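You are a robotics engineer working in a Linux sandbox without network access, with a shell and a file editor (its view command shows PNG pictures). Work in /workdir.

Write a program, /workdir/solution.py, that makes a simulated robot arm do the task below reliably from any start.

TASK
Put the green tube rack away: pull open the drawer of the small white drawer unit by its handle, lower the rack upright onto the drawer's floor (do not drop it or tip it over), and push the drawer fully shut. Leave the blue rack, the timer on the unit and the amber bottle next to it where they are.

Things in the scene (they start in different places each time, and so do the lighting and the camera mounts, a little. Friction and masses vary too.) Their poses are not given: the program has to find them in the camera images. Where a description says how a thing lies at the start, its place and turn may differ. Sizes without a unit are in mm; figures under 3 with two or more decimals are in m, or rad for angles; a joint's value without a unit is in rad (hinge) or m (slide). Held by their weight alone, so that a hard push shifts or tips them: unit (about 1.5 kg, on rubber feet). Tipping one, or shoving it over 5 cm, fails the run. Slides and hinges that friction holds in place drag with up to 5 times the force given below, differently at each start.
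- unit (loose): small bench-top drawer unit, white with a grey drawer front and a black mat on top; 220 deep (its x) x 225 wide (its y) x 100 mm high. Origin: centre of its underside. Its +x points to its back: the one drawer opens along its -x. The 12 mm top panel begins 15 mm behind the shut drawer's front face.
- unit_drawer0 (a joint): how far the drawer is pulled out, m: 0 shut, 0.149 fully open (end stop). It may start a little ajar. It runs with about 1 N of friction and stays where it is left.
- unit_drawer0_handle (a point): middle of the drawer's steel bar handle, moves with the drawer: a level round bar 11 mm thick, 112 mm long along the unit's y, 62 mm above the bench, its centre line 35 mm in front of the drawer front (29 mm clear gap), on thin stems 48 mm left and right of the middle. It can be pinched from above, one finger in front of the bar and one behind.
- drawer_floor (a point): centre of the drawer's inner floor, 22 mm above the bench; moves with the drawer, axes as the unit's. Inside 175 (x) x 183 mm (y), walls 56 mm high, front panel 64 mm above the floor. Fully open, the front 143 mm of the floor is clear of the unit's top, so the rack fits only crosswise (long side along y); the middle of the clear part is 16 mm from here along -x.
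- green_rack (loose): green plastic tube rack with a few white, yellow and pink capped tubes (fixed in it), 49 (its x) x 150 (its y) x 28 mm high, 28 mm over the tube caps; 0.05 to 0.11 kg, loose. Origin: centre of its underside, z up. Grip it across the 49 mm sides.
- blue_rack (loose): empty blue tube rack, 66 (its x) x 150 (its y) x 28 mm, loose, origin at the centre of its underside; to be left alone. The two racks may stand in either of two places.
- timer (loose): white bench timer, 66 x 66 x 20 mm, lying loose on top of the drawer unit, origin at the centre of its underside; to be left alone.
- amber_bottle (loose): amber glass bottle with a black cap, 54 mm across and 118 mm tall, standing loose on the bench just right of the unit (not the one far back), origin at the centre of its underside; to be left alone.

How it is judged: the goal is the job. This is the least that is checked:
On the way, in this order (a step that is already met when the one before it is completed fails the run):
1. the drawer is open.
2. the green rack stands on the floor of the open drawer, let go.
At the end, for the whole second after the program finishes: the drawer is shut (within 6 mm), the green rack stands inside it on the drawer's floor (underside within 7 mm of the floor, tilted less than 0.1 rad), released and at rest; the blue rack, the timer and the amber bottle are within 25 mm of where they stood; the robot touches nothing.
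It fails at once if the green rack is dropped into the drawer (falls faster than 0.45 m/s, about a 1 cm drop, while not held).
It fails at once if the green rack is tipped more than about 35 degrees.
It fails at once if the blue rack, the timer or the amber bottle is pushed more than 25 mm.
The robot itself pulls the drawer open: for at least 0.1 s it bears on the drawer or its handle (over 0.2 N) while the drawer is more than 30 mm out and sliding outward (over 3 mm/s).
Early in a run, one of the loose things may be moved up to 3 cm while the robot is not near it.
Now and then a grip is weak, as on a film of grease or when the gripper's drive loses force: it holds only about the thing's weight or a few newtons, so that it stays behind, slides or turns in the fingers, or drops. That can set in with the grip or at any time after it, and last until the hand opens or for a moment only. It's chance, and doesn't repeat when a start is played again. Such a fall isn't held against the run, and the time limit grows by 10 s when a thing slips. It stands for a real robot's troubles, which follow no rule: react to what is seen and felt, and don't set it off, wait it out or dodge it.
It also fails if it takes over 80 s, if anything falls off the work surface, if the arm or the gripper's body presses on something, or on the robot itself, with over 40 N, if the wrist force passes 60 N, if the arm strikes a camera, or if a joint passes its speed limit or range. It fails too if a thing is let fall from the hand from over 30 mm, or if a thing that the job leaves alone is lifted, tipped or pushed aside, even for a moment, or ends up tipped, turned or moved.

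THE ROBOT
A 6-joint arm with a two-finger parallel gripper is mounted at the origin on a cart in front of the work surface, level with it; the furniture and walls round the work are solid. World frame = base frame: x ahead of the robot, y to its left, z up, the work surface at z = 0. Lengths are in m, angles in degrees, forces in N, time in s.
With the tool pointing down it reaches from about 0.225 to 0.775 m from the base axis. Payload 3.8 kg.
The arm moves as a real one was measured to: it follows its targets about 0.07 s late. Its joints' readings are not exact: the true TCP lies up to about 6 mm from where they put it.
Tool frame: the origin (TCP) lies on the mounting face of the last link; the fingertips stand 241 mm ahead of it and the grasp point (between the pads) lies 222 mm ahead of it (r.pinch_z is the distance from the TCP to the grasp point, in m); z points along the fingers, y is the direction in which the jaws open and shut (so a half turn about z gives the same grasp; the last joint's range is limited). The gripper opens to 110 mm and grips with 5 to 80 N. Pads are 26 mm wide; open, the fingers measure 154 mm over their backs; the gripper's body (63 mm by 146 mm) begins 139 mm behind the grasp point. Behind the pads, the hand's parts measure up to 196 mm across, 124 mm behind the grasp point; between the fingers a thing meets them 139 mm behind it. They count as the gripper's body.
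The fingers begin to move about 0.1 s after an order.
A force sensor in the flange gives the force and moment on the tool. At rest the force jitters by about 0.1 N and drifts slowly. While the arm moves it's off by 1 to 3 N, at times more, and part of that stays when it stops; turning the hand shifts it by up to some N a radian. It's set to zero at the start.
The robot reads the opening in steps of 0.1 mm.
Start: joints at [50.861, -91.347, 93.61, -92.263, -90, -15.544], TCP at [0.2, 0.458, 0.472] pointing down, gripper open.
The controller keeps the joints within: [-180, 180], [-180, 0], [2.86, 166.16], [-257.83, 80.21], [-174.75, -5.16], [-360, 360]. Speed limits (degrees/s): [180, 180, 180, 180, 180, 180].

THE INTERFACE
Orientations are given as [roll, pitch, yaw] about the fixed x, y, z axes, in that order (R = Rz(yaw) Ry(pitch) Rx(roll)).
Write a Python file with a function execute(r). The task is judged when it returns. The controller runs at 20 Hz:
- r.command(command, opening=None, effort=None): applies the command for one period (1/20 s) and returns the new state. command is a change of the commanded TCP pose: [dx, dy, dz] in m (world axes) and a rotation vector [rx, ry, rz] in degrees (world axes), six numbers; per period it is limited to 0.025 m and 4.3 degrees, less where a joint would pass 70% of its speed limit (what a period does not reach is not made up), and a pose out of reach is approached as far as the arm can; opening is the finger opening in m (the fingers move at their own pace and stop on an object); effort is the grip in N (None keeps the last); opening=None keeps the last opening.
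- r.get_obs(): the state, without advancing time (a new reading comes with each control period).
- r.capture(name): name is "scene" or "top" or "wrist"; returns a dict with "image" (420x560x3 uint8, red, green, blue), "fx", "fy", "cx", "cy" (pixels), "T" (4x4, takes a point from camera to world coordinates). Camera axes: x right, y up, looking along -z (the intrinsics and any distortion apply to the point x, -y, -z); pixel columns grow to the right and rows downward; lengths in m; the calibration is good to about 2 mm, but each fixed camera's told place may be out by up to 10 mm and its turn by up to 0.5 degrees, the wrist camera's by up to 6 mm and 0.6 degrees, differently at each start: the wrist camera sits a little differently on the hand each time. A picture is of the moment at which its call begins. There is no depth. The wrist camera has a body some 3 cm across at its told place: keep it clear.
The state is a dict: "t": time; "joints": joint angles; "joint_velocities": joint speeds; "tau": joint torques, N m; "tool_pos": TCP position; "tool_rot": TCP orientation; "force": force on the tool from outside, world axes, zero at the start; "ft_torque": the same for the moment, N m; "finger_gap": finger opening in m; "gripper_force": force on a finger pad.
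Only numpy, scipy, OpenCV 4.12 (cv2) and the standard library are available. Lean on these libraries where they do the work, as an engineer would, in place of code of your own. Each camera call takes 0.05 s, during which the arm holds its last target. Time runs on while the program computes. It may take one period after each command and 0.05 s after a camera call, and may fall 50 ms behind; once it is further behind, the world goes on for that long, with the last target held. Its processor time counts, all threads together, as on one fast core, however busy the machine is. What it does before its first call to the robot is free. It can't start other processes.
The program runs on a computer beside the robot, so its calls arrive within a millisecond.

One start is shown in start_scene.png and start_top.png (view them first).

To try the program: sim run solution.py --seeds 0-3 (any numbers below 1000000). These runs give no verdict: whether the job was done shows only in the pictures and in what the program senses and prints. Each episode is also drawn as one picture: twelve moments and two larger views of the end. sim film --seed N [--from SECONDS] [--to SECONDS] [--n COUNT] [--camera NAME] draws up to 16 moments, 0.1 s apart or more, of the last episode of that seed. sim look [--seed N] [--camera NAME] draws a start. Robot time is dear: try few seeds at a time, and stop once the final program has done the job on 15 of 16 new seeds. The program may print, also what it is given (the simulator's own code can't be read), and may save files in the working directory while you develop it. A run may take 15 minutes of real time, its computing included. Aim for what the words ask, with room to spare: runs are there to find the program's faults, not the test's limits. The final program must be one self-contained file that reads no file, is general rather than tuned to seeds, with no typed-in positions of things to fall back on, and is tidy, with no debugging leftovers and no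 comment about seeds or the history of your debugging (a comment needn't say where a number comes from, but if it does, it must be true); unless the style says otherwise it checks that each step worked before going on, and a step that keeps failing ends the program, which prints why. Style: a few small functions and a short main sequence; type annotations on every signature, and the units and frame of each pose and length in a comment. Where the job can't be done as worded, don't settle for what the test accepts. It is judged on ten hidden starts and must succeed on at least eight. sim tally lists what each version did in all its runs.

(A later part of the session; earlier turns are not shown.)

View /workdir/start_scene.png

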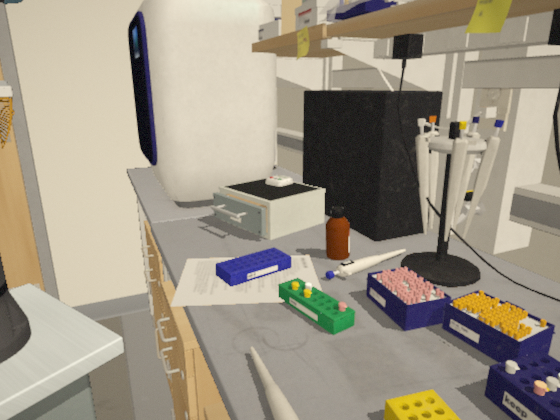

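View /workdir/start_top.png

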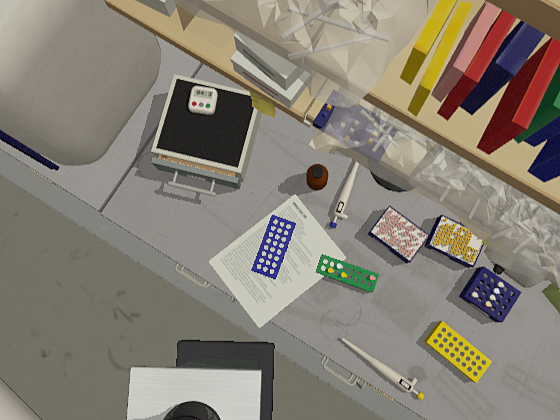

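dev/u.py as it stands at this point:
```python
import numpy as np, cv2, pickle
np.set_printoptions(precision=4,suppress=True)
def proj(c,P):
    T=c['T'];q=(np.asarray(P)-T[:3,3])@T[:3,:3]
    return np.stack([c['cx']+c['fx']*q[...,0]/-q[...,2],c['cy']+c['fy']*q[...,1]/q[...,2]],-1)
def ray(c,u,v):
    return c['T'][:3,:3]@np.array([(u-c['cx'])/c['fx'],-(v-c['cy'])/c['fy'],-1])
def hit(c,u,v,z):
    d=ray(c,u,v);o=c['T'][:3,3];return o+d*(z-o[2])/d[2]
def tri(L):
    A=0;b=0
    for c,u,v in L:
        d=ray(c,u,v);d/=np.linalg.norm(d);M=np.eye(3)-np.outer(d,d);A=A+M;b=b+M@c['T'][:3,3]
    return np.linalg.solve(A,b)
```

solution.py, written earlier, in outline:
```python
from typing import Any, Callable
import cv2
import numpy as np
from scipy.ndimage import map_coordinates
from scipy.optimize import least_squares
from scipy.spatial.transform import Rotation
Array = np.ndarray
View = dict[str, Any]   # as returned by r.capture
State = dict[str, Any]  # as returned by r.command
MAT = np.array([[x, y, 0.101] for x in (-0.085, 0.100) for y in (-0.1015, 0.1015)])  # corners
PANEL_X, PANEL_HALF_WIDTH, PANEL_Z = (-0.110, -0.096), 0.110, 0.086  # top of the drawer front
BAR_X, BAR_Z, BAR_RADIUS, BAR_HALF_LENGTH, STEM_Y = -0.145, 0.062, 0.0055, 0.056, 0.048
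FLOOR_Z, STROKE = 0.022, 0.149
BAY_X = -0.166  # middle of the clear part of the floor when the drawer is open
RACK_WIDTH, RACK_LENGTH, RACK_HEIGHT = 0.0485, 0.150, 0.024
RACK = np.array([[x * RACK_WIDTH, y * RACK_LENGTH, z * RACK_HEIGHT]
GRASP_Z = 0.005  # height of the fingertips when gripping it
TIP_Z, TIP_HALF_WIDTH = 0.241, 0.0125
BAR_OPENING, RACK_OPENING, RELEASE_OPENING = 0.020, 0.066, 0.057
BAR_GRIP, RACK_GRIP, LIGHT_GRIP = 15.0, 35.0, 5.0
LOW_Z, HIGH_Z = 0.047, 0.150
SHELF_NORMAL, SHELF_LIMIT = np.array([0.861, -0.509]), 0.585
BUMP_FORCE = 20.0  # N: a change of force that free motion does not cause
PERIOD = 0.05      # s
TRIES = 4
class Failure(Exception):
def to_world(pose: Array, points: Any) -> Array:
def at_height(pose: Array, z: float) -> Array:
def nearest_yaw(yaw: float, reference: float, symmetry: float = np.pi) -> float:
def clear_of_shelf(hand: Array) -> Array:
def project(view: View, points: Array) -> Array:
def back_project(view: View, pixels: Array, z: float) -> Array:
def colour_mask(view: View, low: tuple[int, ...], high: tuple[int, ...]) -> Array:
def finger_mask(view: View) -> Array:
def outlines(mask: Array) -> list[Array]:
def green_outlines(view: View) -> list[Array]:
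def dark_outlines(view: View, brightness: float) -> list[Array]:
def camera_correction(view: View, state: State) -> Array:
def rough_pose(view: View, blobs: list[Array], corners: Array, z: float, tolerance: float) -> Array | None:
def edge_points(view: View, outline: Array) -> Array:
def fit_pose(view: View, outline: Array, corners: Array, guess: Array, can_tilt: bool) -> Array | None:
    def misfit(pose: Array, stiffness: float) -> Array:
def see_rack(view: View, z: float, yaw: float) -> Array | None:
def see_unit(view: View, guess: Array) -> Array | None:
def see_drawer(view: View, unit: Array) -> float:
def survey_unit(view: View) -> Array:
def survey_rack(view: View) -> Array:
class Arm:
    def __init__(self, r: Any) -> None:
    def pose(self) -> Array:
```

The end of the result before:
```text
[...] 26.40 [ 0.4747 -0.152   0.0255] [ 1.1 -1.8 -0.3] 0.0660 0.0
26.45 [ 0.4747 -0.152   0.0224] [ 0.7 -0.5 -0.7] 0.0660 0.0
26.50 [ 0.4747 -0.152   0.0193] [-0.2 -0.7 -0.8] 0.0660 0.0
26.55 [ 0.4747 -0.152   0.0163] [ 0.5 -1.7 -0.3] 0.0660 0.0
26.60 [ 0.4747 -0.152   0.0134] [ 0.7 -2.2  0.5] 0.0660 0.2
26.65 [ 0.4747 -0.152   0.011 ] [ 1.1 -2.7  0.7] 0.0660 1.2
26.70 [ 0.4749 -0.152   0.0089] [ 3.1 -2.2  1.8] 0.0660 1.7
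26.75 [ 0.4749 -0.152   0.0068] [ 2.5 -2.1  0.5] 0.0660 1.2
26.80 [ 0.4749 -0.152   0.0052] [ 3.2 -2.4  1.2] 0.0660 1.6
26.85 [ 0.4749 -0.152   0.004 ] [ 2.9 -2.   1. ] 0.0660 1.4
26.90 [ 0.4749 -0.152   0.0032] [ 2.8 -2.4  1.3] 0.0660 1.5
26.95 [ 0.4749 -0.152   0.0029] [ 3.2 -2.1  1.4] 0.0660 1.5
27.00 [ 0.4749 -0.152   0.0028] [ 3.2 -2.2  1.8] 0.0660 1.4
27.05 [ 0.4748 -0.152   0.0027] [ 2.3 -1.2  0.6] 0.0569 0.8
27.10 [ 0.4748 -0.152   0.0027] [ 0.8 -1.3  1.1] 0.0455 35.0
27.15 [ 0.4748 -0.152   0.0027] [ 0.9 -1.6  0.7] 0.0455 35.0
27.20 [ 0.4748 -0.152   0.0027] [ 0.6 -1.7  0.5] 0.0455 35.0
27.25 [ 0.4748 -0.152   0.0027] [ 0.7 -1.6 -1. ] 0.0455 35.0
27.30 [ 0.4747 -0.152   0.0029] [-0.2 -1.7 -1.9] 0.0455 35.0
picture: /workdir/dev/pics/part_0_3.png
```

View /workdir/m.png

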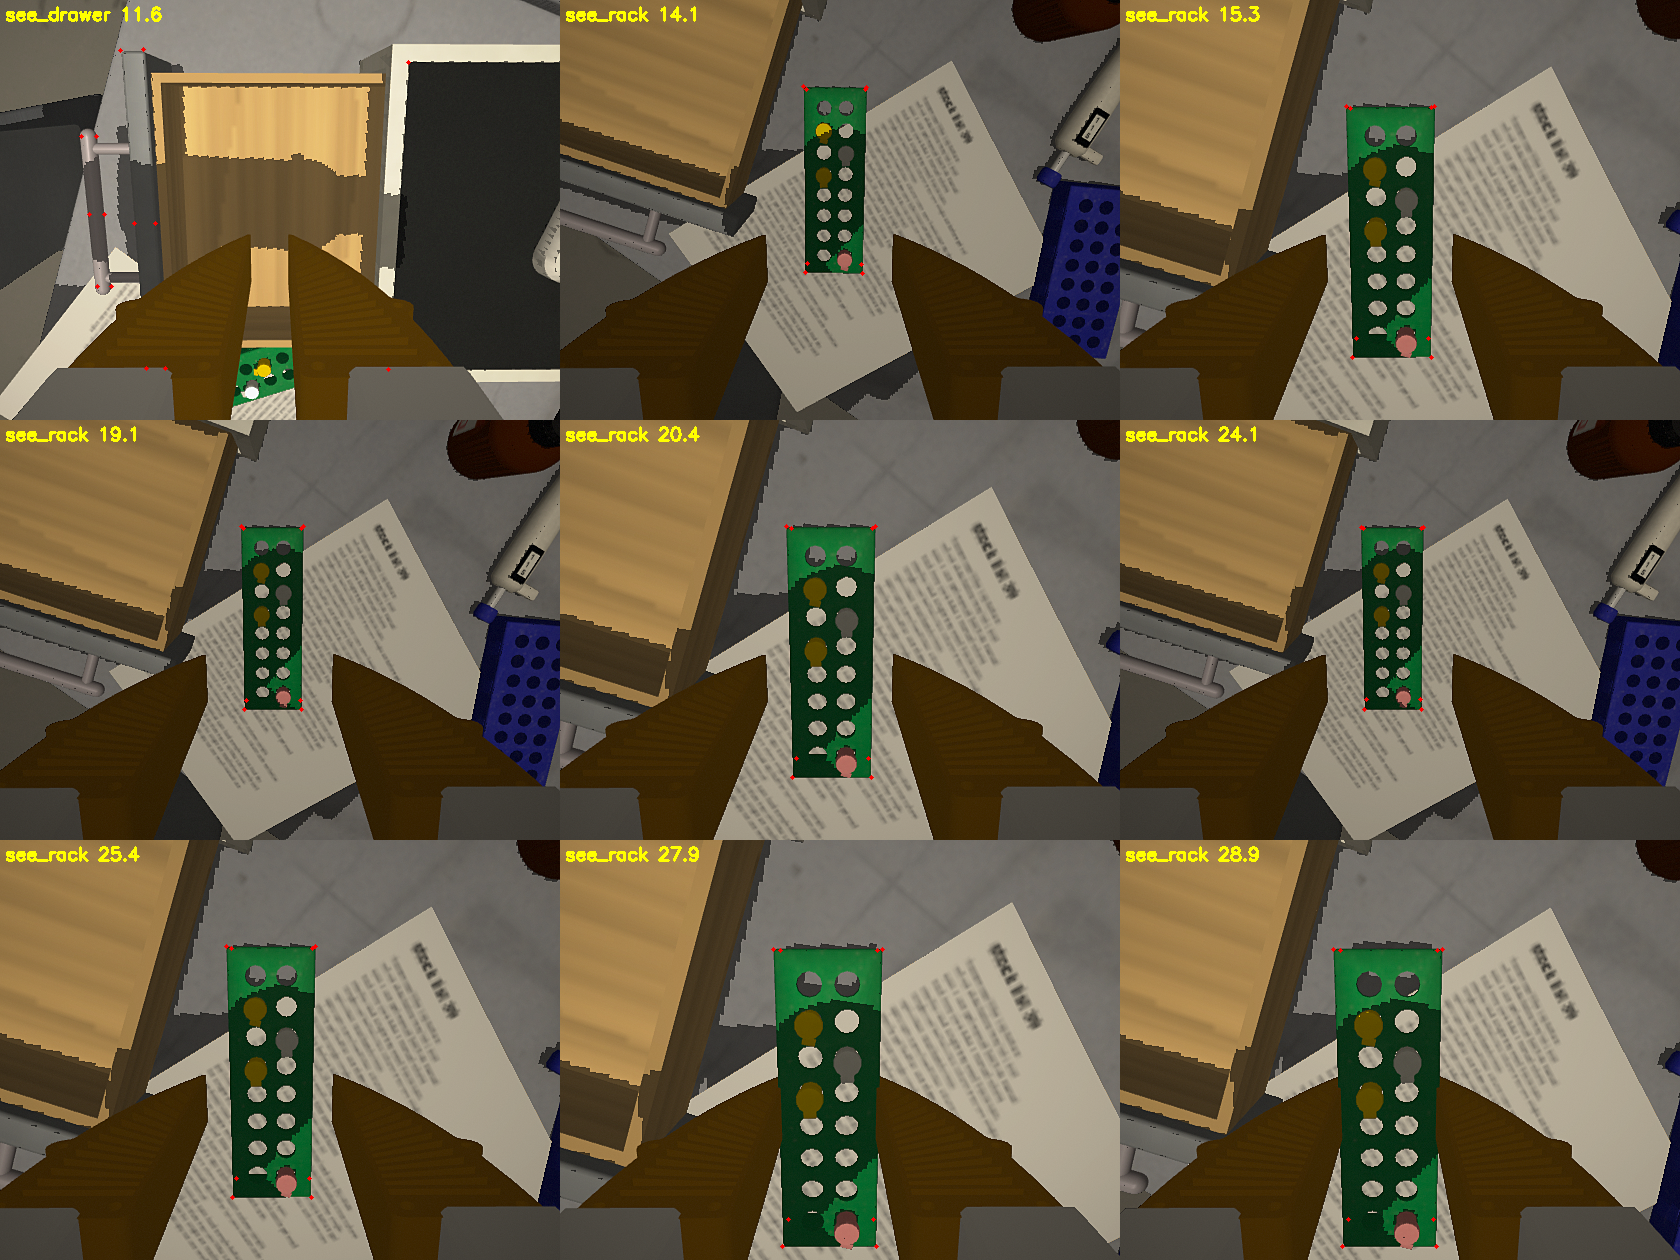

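```bash
cd /workdir/dev; for s in $(seq 100 159); do sim look --seed $s --camera top | sed "s/picture:/$s/"; done > looks.txt; cat > e.py <<'E'
import sys;sys.path.insert(0,'..')
from u import *
import solution as S
top=pickle.load(open('c0.pkl','rb'))['top'];o=[]
def box(p,x0,x1,h): return S.to_world(p,[[x0,-h,0],[x1,-h,0],[x1,h,0],[x0,h,0]])[:,:2].astype('f4')
for l in open('looks.txt'):
    s,f=l.split();top['image']=cv2.imread(f)[...,::-1].copy()
    try:u=S.survey_unit(top);r=S.survey_rack(top)
    except S.Failure as e: print(s,e,f);continue
    ob=[box(u,-.11,.11,.1125),box(u,-.259,-.245,.11),box(u,-.25,0,.098)]
    F=lambda sh,t=.063:S.to_world(r,[[x,y+sh,0] for x in(-t,-.045,.045,t) for y in(-.015,-.005,.005,.015)])[:,:2]
    cl=lambda P,ob:min(-cv2.pointPolygonTest(b,tuple(p),True) for b in ob for p in P)
    b=S.rough_pose(top,S.outlines(S.colour_mask(top,(105,120,60),(130,255,255))),S.RACK*[66/48.5,1,1],0,.02)
    bo=[S.back_project(top,c,.06).mean(0)[:2] for c in S.outlines(cv2.dilate(S.colour_mask(top,(3,130,35),(13,255,140)),np.ones((5,5))))]
    print(s,u[[0,1,3]].round(2),r[:2].round(2),'shelf %.3f'%(S.SHELF_NORMAL@r[:2]),'rack-drawer %.0f'%(1e3*cl(S.to_world(r,[[x,y,0] for x in(-.024,.024) for y in np.linspace(-.075,.075,15)])[:,:2],[box(u,-.259,.11,.11)])),'mid %.0f best %.0f'%(1e3*cl(F(0),ob),1e3*max(cl(F(k),ob) for k in(-.035,0,.035))),'blue %.0f'%(1e3*cl(F(0,.046),[box(b,-.033,.033,.075)]) if b is not None else 999),'bottle %.0f'%(1e3*min([np.linalg.norm(F(0)-k,axis=1).min()-.027 for k in bo]+[.999])))
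E
python3 e.py
```

```text
100 [ 0.66  0.04 -0.21] [ 0.54 -0.14] shelf 0.536 rack-drawer 39 mid 26 best 41 blue 145 bottle 568
101 [ 0.7  -0.04 -0.24] [ 0.53 -0.17] shelf 0.547 rack-drawer 33 mid 8 best 10 blue 118 bottle 94
102 [ 0.67 -0.12 -0.24] [ 0.35 -0.44] shelf 0.527 rack-drawer 193 mid 250 best 282 blue 103 bottle 224
103 [ 0.63 -0.01 -0.16] [ 0.41 -0.37] shelf 0.540 rack-drawer 200 mid 237 best 265 blue 93 bottle 188
104 [ 0.7  -0.07 -0.23] [ 0.38 -0.21] shelf 0.437 rack-drawer 24 mid 88 best 121 blue 100 bottle 147
105 [ 0.74 -0.01 -0.2 ] [ 0.37 -0.33] shelf 0.486 rack-drawer 229 mid 217 best 237 blue 47 bottle 213
106 [ 0.7  -0.04 -0.24] [ 0.42 -0.1 ] shelf 0.410 rack-drawer -19 mid 5 best 40 blue 999 bottle 130
107 [ 0.63 -0.13 -0.16] [ 0.41 -0.16] shelf 0.436 rack-drawer -63 mid -54 best -20 blue 108 bottle 175
108 [ 0.69 -0.06 -0.29] [ 0.43 -0.34] shelf 0.546 rack-drawer 162 mid 174 best 196 blue 40 bottle 107
109 [ 0.64 -0.08 -0.26] [ 0.4  -0.12] shelf 0.408 rack-drawer -72 mid -5 best 12 blue 166 bottle 160
110 [ 0.69 -0.05 -0.26] [ 0.46 -0.18] shelf 0.487 rack-drawer 0 mid 55 best 87 blue 139 bottle 113
111 [ 0.63  0.01 -0.17] [ 0.37 -0.24] shelf 0.437 rack-drawer 114 mid 135 best 152 blue 85 bottle 166
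112 [ 0.67 -0.01 -0.31] [ 0.39 -0.36] shelf 0.518 rack-drawer 234 mid 287 best 321 blue 79 bottle 169
113 [ 0.63 -0.07 -0.24] [ 0.38 -0.31] shelf 0.481 rack-drawer 119 mid 130 best 138 blue 40 bottle 209
114 [ 0.68 -0.04 -0.25] [ 0.33 -0.34] shelf 0.456 rack-drawer 198 mid 211 best 239 blue 50 bottle 246
115 [ 0.7  -0.05 -0.17] [ 0.33 -0.34] shelf 0.461 rack-drawer 208 mid 175 best 187 blue 32 bottle 277
116 [ 0.68 -0.05 -0.17] [ 0.38 -0.39] shelf 0.523 rack-drawer 200 mid 248 best 283 blue 133 bottle 406
117 [ 0.65  0.01 -0.28] [ 0.42 -0.31] shelf 0.524 rack-drawer 181 mid 227 best 258 blue 487 bottle 133
118 [ 0.74  0.   -0.3 ] [ 0.35 -0.32] shelf 0.464 rack-drawer 237 mid 290 best 325 blue 95 bottle 222
119 [ 0.67  0.03 -0.28] [ 0.5  -0.14] shelf 0.503 rack-drawer 78 mid 38 best 46 blue 714 bottle 68
120 [ 0.66 -0.01 -0.19] [ 0.49 -0.17] shelf 0.511 rack-drawer 14 mid 12 best 31 blue 715 bottle 92
121 [ 0.64 -0.06 -0.07] [ 0.39 -0.27] shelf 0.468 rack-drawer 32 mid 74 best 109 blue 83 bottle 165
122 [ 0.62 -0.05 -0.14] [ 0.38 -0.22] shelf 0.433 rack-drawer 21 mid 36 best 64 blue 38 bottle 999
123 [ 0.66  0.01 -0.31] [ 0.4  -0.34] shelf 0.522 rack-drawer 272 mid 236 best 244 blue 74 bottle 183
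124 [ 0.73 -0.05 -0.29] [ 0.33 -0.29] shelf 0.435 rack-drawer 219 mid 182 best 190 blue 51 bottle 246
125 [ 0.64  0.01 -0.31] [ 0.56 -0.2 ] shelf 0.578 rack-drawer 72 mid 50 best 60 blue 137 bottle 549
126 [ 0.7  -0.05 -0.14] [ 0.47 -0.15] shelf 0.481 rack-drawer -51 mid -6 best 16 blue 145 bottle 128
127 [ 0.73 -0.05 -0.15] [ 0.52 -0.15] shelf 0.521 rack-drawer -56 mid -3 best 26 blue 159 bottle 90
128 [ 0.72 -0.04 -0.23] [ 0.33 -0.34] shelf 0.456 rack-drawer 195 mid 257 best 292 blue 106 bottle 246
129 [ 0.61 -0.07 -0.18] [ 0.35 -0.43] shelf 0.526 rack-drawer 208 mid 251 best 283 blue 159 bottle 234
130 [ 0.65  0.03 -0.3 ] [ 0.42 -0.21] shelf 0.468 rack-drawer 112 mid 168 best 201 blue 201 bottle 160
131 [ 0.71 -0.07 -0.32] [ 0.46 -0.15] shelf 0.473 rack-drawer -29 mid 5 best 39 blue 132 bottle 123
132 [ 0.66  0.03 -0.18] [ 0.43 -0.33] shelf 0.536 rack-drawer 211 mid 263 best 298 blue 142 bottle 143
133 [ 0.65 -0.11 -0.2 ] [ 0.35 -0.41] shelf 0.510 rack-drawer 175 mid 189 best 216 blue 103 bottle 258
134 [ 0.66 -0.03 -0.17] [ 0.37 -0.38] shelf 0.514 rack-drawer 253 mid 218 best 226 blue 100 bottle 172
135 [ 0.7  -0.06 -0.15] [ 0.51 -0.24] shelf 0.556 rack-drawer 20 mid 53 best 69 blue 107 bottle 85
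136 [ 0.71 -0.04 -0.28] [ 0.35 -0.27] shelf 0.437 rack-drawer 133 mid 189 best 224 blue 29 bottle 190
137 [ 0.67  0.   -0.19] [ 0.42 -0.12] shelf 0.419 rack-drawer -21 mid 27 best 61 blue 192 bottle 173
138 [ 0.72 -0.01 -0.15] [ 0.46 -0.11] shelf 0.449 rack-drawer -13 mid 2 best 33 blue 176 bottle 608
139 [ 0.58 -0.14 -0.34] [ 0.33 -0.4 ] shelf 0.487 rack-drawer 147 mid 203 best 238 blue 106 bottle 390
140 [ 0.64 -0.02 -0.3 ] [ 0.41 -0.23] shelf 0.467 rack-drawer 87 mid 144 best 179 blue 173 bottle 88
141 [ 0.7   0.03 -0.22] [ 0.39 -0.14] shelf 0.411 rack-drawer 97 mid 66 best 78 blue 125 bottle 199
142 [ 0.6   0.06 -0.11] [ 0.52 -0.13] shelf 0.514 rack-drawer 48 mid 27 best 38 blue 123 bottle 84
143 [ 0.74 -0.   -0.19] [ 0.4  -0.29] shelf 0.494 rack-drawer 160 mid 213 best 248 blue 39 bottle 186
144 [ 0.61 -0.04 -0.16] [ 0.41 -0.36] shelf 0.537 rack-drawer 208 mid 173 best 183 blue 75 bottle 388
145 [ 0.76 -0.03 -0.32] [ 0.54 -0.09] shelf 0.510 rack-drawer -44 mid -22 best 5 blue 223 bottle 124
146 [ 0.66 -0.07 -0.24] [ 0.37 -0.31] shelf 0.474 rack-drawer 130 mid 129 best 152 blue 33 bottle 999
147 [ 0.73  0.01 -0.21] [ 0.4  -0.35] shelf 0.528 rack-drawer 284 mid 250 best 257 blue 67 bottle 179
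148 [ 0.65  0.01 -0.32] [ 0.43 -0.3 ] shelf 0.518 rack-drawer 185 mid 188 best 210 blue 54 bottle 170
149 [ 0.65  0.01 -0.21] [ 0.41 -0.35] shelf 0.535 rack-drawer 251 mid 228 best 230 blue 99 bottle 181
150 [ 0.66  0.01 -0.26] [ 0.44 -0.22] shelf 0.495 rack-drawer 89 mid 131 best 153 blue 76 bottle 90
151 [ 0.65  0.02 -0.19] [ 0.38 -0.33] shelf 0.494 rack-drawer 222 mid 238 best 263 blue 999 bottle 202
152 [ 0.67 -0.02 -0.25] [ 0.48 -0.22] shelf 0.525 rack-drawer 87 mid 76 best 96 blue 100 bottle 152
153 [ 0.67 -0.11 -0.17] [ 0.47 -0.14] shelf 0.474 rack-drawer -104 mid -35 best -9 blue 140 bottle 85
154 [ 0.7  -0.02 -0.31] [ 0.39 -0.36] shelf 0.516 rack-drawer 224 mid 269 best 302 blue 84 bottle 174
155 [ 0.67 -0.04 -0.23] [ 0.33 -0.33] shelf 0.454 rack-drawer 179 mid 219 best 253 blue 118 bottle 273
156 [ 0.65 -0.02 -0.32] [ 0.49 -0.22] shelf 0.532 rack-drawer 55 mid 96 best 131 blue 96 bottle 64
157 [ 0.64 -0.02 -0.14] [ 0.34 -0.25] shelf 0.424 rack-drawer 125 mid 100 best 114 blue 41 bottle 268
158 [ 0.74 -0.   -0.23] [ 0.32 -0.25] shelf 0.399 rack-drawer 172 mid 197 best 228 blue 93 bottle 999
159 [ 0.68 -0.02 -0.25] [ 0.4  -0.23] shelf 0.456 rack-drawer 118 mid 94 best 100 blue 84 bottle 175
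```

```bash
cd /workdir/dev; python3 -c "
import cv2,numpy as np
F=dict(l.split() for l in open('looks.txt'));I=[]
for s in '106 107 109 126 127 145 153 101 120'.split():
    i=cv2.resize(cv2.imread(F[s])[70:370,130:450],None,fx=1.8,fy=1.8,interpolation=cv2.INTER_CUBIC);cv2.putText(i,s,(5,25),0,.9,(0,0,255),2);I.append(i)
cv2.imwrite('../m.png',np.vstack([np.hstack(I[k:k+3]) for k in (0,3,6)]))"; cat ../solution.py | sed -n '/^# -* motion/,$p'
```

View /workdir/m.png

```text
# ---------------------------------------------------------------- motion

class Arm:
    """The robot, moved by hand poses, with its wrist camera calibrated on the fingertips."""

    def __init__(self, r: Any) -> None:
        self.r = r
        self.state: State = r.get_obs()
        self.target = self.home = self.pose()  # hand poses: as commanded, and at the start
        self.camera_shift = camera_correction(r.capture("wrist"), self.state)

    def pose(self) -> Array:
        """The measured hand pose."""
        yaw = nearest_yaw(np.radians(self.state["tool_rot"][2] + 90), 0.0, 2 * np.pi)
        return np.r_[self.state["tool_pos"] - [0, 0, TIP_Z], yaw]

    def step(self, target: Array) -> None:
        """Command a hand pose for one period."""
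        change = target - self.target
        self.state = self.r.command([*change[:3], 0, 0, np.degrees(change[3])])
        self.target = target

    def settle(self) -> Array:
        """Let the arm come to rest, and return the force on the tool."""
        forces = []
        for _ in range(4):
            self.step(self.target)
            forces.append(self.state["force"])
        return np.mean(forces[2:], axis=0)

    def look(self) -> View:
        """A wrist picture, taken at rest."""
        self.settle()
        view = self.r.capture("wrist")
        shift = np.eye(4)
        shift[:3, 3] = self.camera_shift
        return {**view, "T": view["T"] @ shift}

    def grip(self, opening: float, effort: float) -> float:
        """Move the fingers, and return the gap at which they stop."""
        gaps = []
        while len(gaps) < 6 or (np.ptp(gaps[-3:]) > 0.0003 and len(gaps) < 50):
            self.state = self.r.command([0] * 6, opening, effort)
            gaps.append(self.state["finger_gap"])
        return gaps[-1]

    def move(self, goal: Array, speed: float = 0.2, max_force: float = BUMP_FORCE) -> bool:
        """Go straight to a hand pose at a mean speed (m/s); stop and return False if resisted."""
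        start = self.target
        rest = self.settle() if max_force < BUMP_FORCE else self.state["force"]
        duration = max(np.linalg.norm((goal - start)[:3]) / speed, abs(goal[3] - start[3]) / 0.8)
        if duration < 1e-3:
            return True
        for phase in np.linspace(0, np.pi, int(duration / PERIOD) + 6)[1:]:
            self.step(start + (goal - start) * (1 - np.cos(phase)) / 2)
            if np.linalg.norm(self.state["force"] - rest) > max_force:
                self.step(self.pose())
                return False
        return True

    def touch(self, limit: Array, force: float) -> None:
        """Creep at 8 mm/s towards a hand pose, stopping once something resists with the given force."""
        start, rest, reach = self.target, self.settle(), (limit - self.target)[:3]
        length = np.linalg.norm(reach)
        for target in np.linspace(start, limit, int(length / (0.008 * PERIOD)) + 2)[1:]:
            self.step(target)
            if (rest - self.state["force"]) @ reach > force * length:
                self.step(self.pose())
                return


def travel(arm: Arm, goal: Array) -> None:
    """Go up, across and down to a hand pose, passing low where the shelf is overhead."""
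    raised = at_height(arm.target, max(arm.target[2], LOW_Z))
    start, end = clear_of_shelf(raised), clear_of_shelf(goal)
    for waypoint in (raised, start, at_height(start, HIGH_Z), at_height(end, HIGH_Z), end, goal):
        if not arm.move(waypoint):
            raise Failure("the hand met an obstacle on its way")


# ---------------------------------------------------------------- the drawer

def bay_spot(unit: Array) -> Array:
    """Where the rack is to stand in the open drawer: [x, y, z, yaw]."""
    return np.r_[to_world(unit, [BAY_X, 0, FLOOR_Z]), unit[3]]


def inspect_unit(arm: Arm, unit: Array) -> tuple[Array, float]:
    """Look from above the drawer; return the unit's pose and how far the drawer is out (m)."""
    arm.r.command([0] * 6, BAR_OPENING, BAR_GRIP)
    for _ in range(TRIES):
        travel(arm, at_height(bay_spot(unit), HIGH_Z))
        view = arm.look()
        seen = see_unit(view, unit)
        if seen is None:
            travel(arm, arm.home)
            unit = survey_unit(arm.r.capture("top"))
        elif np.linalg.norm((seen - unit)[:2]) > 0.008:
            unit = seen
        else:
            return seen, see_drawer(view, seen)
    raise Failure("the wrist camera cannot make out the drawer unit")


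def handle_pose(unit: Array, out: float) -> Array:
    """The hand pose that pinches the handle when the drawer is out by the given distance."""
    return np.r_[to_world(unit, [BAR_X - out, 0, BAR_Z - 0.013]), unit[3]]


def slide_drawer(arm: Arm, unit: Array, out: float, goal: float) -> None:
    """Pinch the handle, take the drawer from out to goal (m, 0 is shut), and let go."""
    handle = handle_pose(unit, out)
    travel(arm, at_height(handle, PANEL_Z + 0.01))
    if arm.move(handle, 0.05, max_force=6.0) and arm.grip(0.0, BAR_GRIP) > BAR_RADIUS:
        arm.move(handle_pose(unit, max(goal, 0.004)), 0.07, max_force=11.0)
        if goal == 0:
            arm.touch(handle_pose(unit, -0.003), force=4.0)
    arm.grip(BAR_OPENING, BAR_GRIP)
    arm.move(at_height(arm.target, PANEL_Z + 0.01), 0.1)


def set_drawer(arm: Arm, unit: Array, goal: float, tolerance: float) -> Array:
    """Slide the drawer until it is seen to be out by goal (m); return the unit's pose."""
    unit, out = inspect_unit(arm, unit)
    for _ in range(TRIES):
        slide_drawer(arm, unit, out, goal)
        unit, out = inspect_unit(arm, unit)
        if abs(out - goal) < tolerance:
            return unit
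        print(f"The drawer is {out * 1000:.0f} mm out instead of {goal * 1000:.0f} mm.")
    raise Failure("the drawer will not " + ("open" if goal else "shut"))


# ---------------------------------------------------------------- the rack

def inspect_rack(arm: Arm, guess: Array, yaw: float) -> Array:
    """Pose of the free rack, seen from above a guessed pose, the way round nearest to yaw."""
    travel(arm, clear_of_shelf(at_height(arm.target, HIGH_Z)))
    arm.grip(RACK_OPENING, RACK_GRIP)
    for _ in range(TRIES):
        travel(arm, clear_of_shelf(np.r_[guess[:2], HIGH_Z, nearest_yaw(guess[3], yaw)]))
        rack = see_rack(arm.look(), 0.0, yaw)
        if rack is None:
            travel(arm, arm.home)
            guess = survey_rack(arm.r.capture("top"))
        elif np.linalg.norm(rack[:2] - guess[:2]) > 0.03:
            guess = rack
        else:
            return rack
    raise Failure("the wrist camera cannot make out the green rack")


def held_rack(arm: Arm) -> Array | None:
    """Pose of the rack in the fingers; None if they are empty."""
    view = arm.look()
    if arm.state["finger_gap"] < RACK_WIDTH / 2:
        return None
    rack = see_rack(view, arm.target[2], arm.target[3])
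    return np.r_[arm.target - [0, 0, GRASP_Z, 0], 0] if rack is None else rack


def held_firmly(arm: Arm) -> bool:
    """Whether the rack is squeezed, level and still deep between the fingers."""
    rack = held_rack(arm)
    return (rack is not None and arm.state["gripper_force"] > RACK_GRIP / 2
            and arm.target[2] - rack[2] < GRASP_Z + 0.005 and abs(rack[4]) < 0.08)


def set_down(arm: Arm, spot: Array) -> None:
    """From above, lower the held rack until it stands at spot [x, y, z, yaw], then let go."""
    above = arm.target
    for _ in range(TRIES):
        rack = held_rack(arm)
        if rack is None:
            print("The rack slipped out of the fingers.")
            return
        seated = above + spot - rack[:4]  # hand pose with the rack standing at the spot
        droop = abs(np.sin(rack[4])) * RACK_LENGTH / 2  # m by which one end hangs low
        near = at_height(seated, min(above[2], seated[2] + droop + 0.008))
        arm.move(at_height(seated, above[2]))
        if arm.move(near, 0.08, max_force=5.0):
            arm.touch(seated - [0, 0, 0.008, 0], force=2.0)
            if droop > 0.004:  # a light grip lets the rack swing level as it is pressed down
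                arm.grip(0.0, LIGHT_GRIP)
                arm.touch(seated - [0, 0, 0.003, 0], force=4.0)
            arm.grip(RELEASE_OPENING, RACK_GRIP)
            arm.move(at_height(arm.target, max(above[2], LOW_Z)), 0.12)
            return
        arm.move(above, 0.1)
    raise Failure("something is in the way of setting the rack down")


def pick_up(arm: Arm, rack: Array) -> bool:
    """Grip the rack across its middle and lift it; if the grip is poor, put it back and return False."""
    hover = LOW_Z + (rack[2] if rack[2] > 0.012 else 0.0)  # fingertip height
    travel(arm, at_height(rack, hover))
    closer = see_rack(arm.look(), rack[2], rack[3])
    rack = rack if closer is None else closer
    grasp = at_height(rack, rack[2] + GRASP_Z)
    arm.move(at_height(grasp, hover))
    if not arm.move(grasp, 0.05, max_force=5.0):
        arm.move(arm.target + [0, 0, 0.003, 0])
    if arm.target[2] > grasp[2] + 0.005 or abs(arm.grip(0.0, RACK_GRIP) - RACK_WIDTH) > 0.008:
        arm.grip(RACK_OPENING, RACK_GRIP)
        arm.move(at_height(grasp, hover), 0.1)
        return False
    for z in (grasp[2] + 0.012, hover):
        arm.move(at_height(grasp, z), 0.06)
        if not held_firmly(arm):
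            set_down(arm, rack[:4])
            return False
    return True


def put_in_drawer(arm: Arm, unit: Array) -> None:
    """Carry the held rack over the open drawer, check where that is now, and set the rack on its floor."""
    travel(arm, at_height(bay_spot(unit), HIGH_Z))
    seen = see_unit(arm.look(), unit)
    set_down(arm, bay_spot(unit if seen is None else np.r_[seen[:2], unit[2], seen[3:]]))


def stands_in_drawer(rack: Array, unit: Array) -> bool:
    """Whether a rack at this pose stands level on the open drawer's floor."""
    offset = rack[:4] - bay_spot(unit)
    return np.hypot(*offset[:2]) < 0.055 and abs(offset[2]) < 0.014 and abs(rack[4]) < 0.2


def stow_rack(arm: Arm, unit: Array, rack: Array) -> None:
    """Move the rack into the open drawer, until it is seen standing there."""
    rack = inspect_rack(arm, rack, unit[3])
    for _ in range(TRIES):
        if pick_up(arm, rack):
            put_in_drawer(arm, unit)
        rack = inspect_rack(arm, arm.target, unit[3])
        if stands_in_drawer(rack, unit):
            return
        print("The rack does not stand in the drawer yet.")
    raise Failure("the rack could not be put into the drawer")


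def execute(r: Any) -> None:
    try:
        arm = Arm(r)
        top = r.capture("top")
        unit, rack = survey_unit(top), survey_rack(top)
        unit = set_drawer(arm, unit, goal=STROKE - 0.001, tolerance=0.006)
        stow_rack(arm, unit, rack)
        set_drawer(arm, unit, goal=0.0, tolerance=0.003)
        print("The rack is in the drawer and the drawer is shut.")
    except Failure as why:
        print(f"Stopped: {why}.")
```

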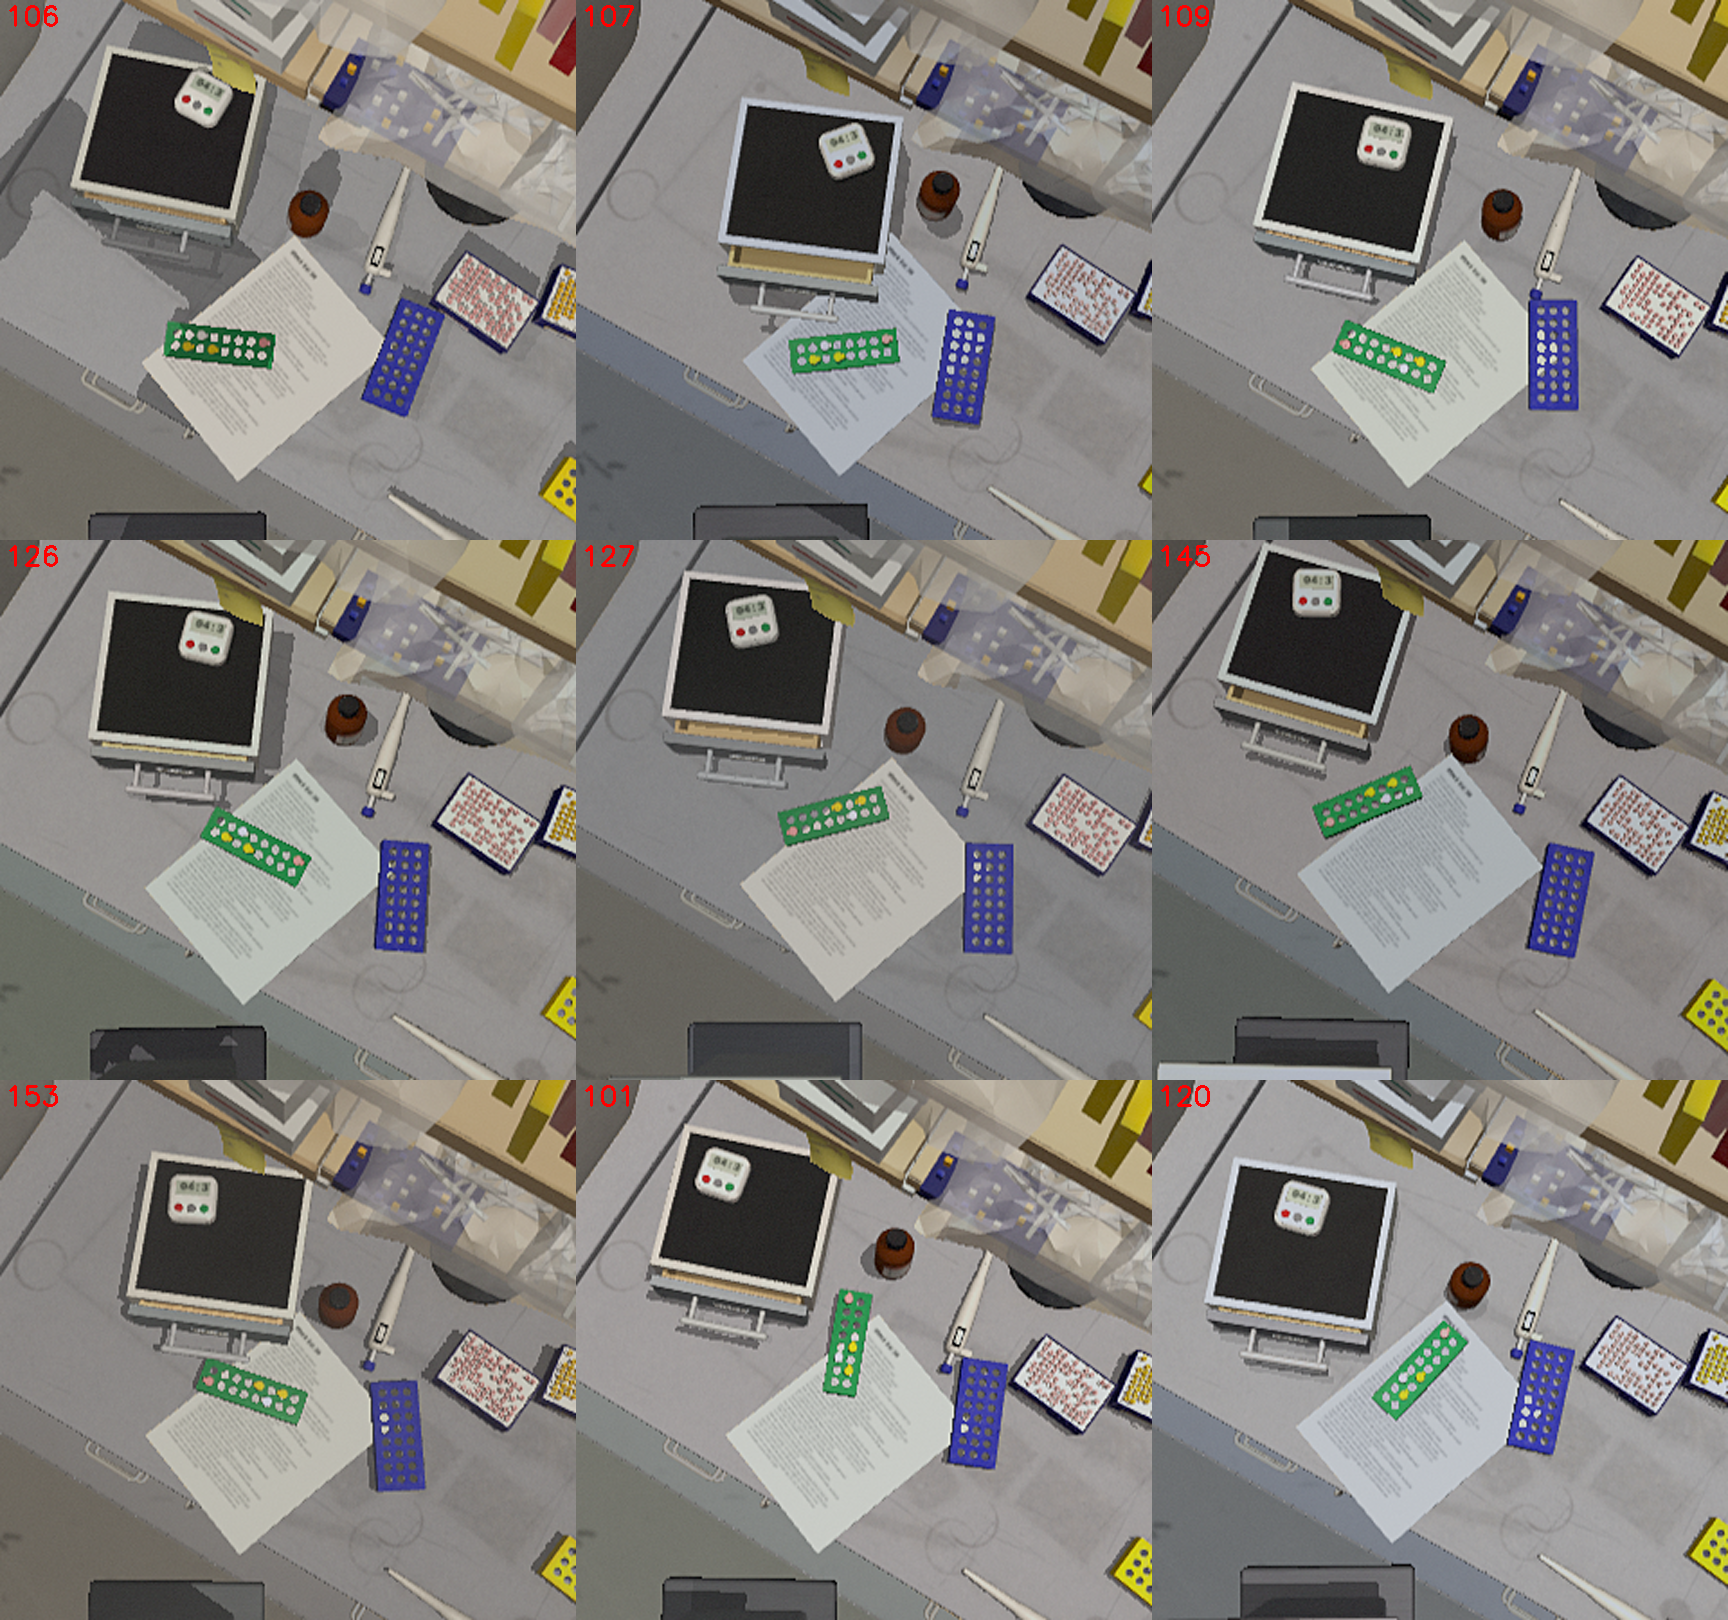

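```bash
cd /workdir/dev; for s in $(seq 160 219); do sim look --seed $s --camera top | sed "s/picture:/$s/"; done >> looks.txt; cat > f.py <<'E'
exec(open('e.py').read().split('for l in')[0])
R=[]
for l in open('looks.txt'):
    s,f=l.split();top['image']=cv2.imread(f)[...,::-1].copy()
    try:u=S.survey_unit(top);r=S.survey_rack(top)
    except S.Failure as e: print(s,e,f);continue
    cl=lambda P,ob:min(-cv2.pointPolygonTest(b,tuple(p),True) for b in ob for p in P)
    P=np.vstack([S.back_project(top,c,.028) for c in S.outlines(S.colour_mask(top,(105,120,60),(130,255,255)))])[:,:2]
    R.append((round(1e3*cl(P,[box(u,-.259,-.1,.11)])),s,f))
R.sort();print([r[:2] for r in R[:20]]);I=[]
for _,s,f in R[:6]:
    i=cv2.resize(cv2.imread(f)[70:370,130:450],None,fx=1.6,fy=1.6,interpolation=cv2.INTER_CUBIC);cv2.putText(i,s,(5,25),0,.9,(0,0,255),2);I.append(i)
cv2.imwrite('../m.png',np.vstack([np.hstack(I[k:k+3]) for k in (0,3)]))
d=pickle.load(open('c1.pkl','rb'));c=d[1][1]['wrist'];d0=pickle.load(open('c0.pkl','rb'))
for p in [hit(c,368/1.6,0,0),hit(c,268/1.6,480/1.6,0),hit(d0['scene'],232,419,0),hit(d0['scene'],167,289,0),hit(d0['scene'],137,209,0)]: print(p,S.SHELF_NORMAL@p[:2])
E
python3 f.py; cd ..; sim film --seed 1 --from 0 --to 11 --n 12 --camera top
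```

View /workdir/m.png

```text
171 the top camera does not show the green rack within reach /workdir/dev/pics/look_80.png
190 the top camera does not show the green rack within reach /workdir/dev/pics/look_99.png
[(9, '201'), (14, '157'), (14, '192'), (15, '203'), (16, '218'), (21, '160'), (22, '155'), (25, '139'), (28, '113'), (29, '185'), (29, '196'), (33, '133'), (34, '177'), (39, '173'), (40, '129'), (41, '146'), (41, '182'), (42, '102'), (42, '144'), (42, '194')]
[0.4834 0.1921 0.    ] 0.31843173366649774
[ 0.3447 -0.0365  0.    ] 0.3154166256022853
[ 0.1    -0.4516  0.    ] 0.31595018713695616
[ 0.2581 -0.1563  0.    ] 0.30180442870292357
[0.5231 0.2828 0.    ] 0.3064405815321726
picture: /workdir/pics/part_0_1.png
```

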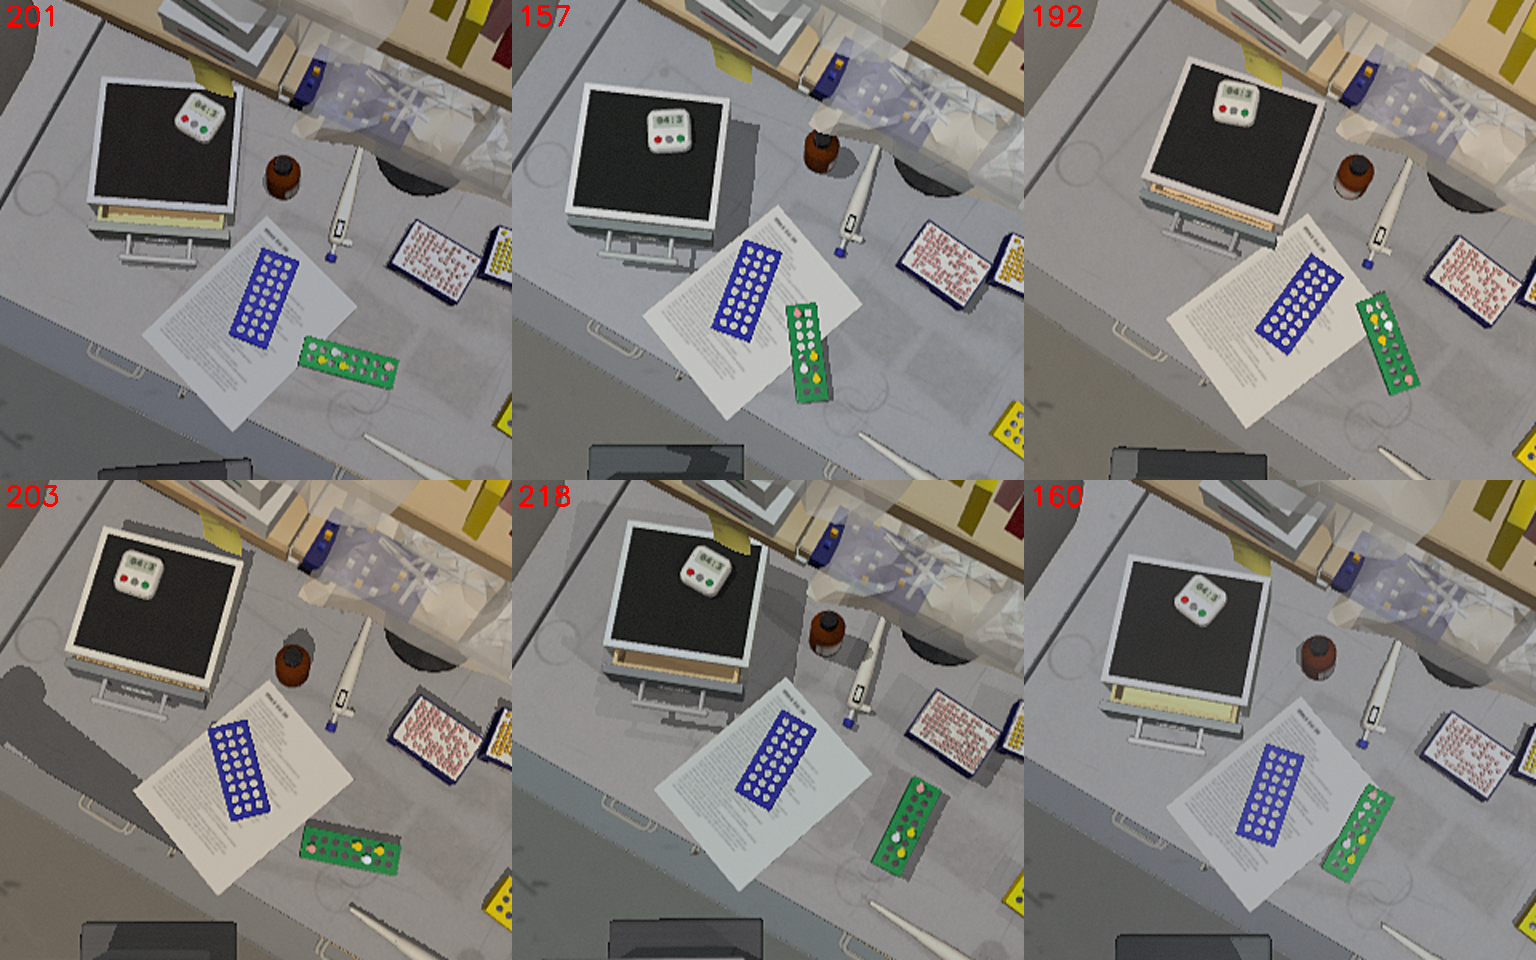

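```bash
cd /workdir/dev; python3 -c "
import sys;sys.path.insert(0,'..')
import cv2,numpy as np,solution as S
I=[]
for k in (80,99):
    i=cv2.imread(f'pics/look_{k}.png');v={'image':i[...,::-1].copy()};m=S.colour_mask(v,(55,110,20),(88,255,255))
    I.append(np.hstack([cv2.resize(j[150:350,200:450],None,fx=3,fy=3,interpolation=0) for j in(i,cv2.merge([m]*3))]))
cv2.imwrite('../m.png',np.vstack(I))"
```

View /workdir/m.png

View /workdir/pics/part_0_1.png

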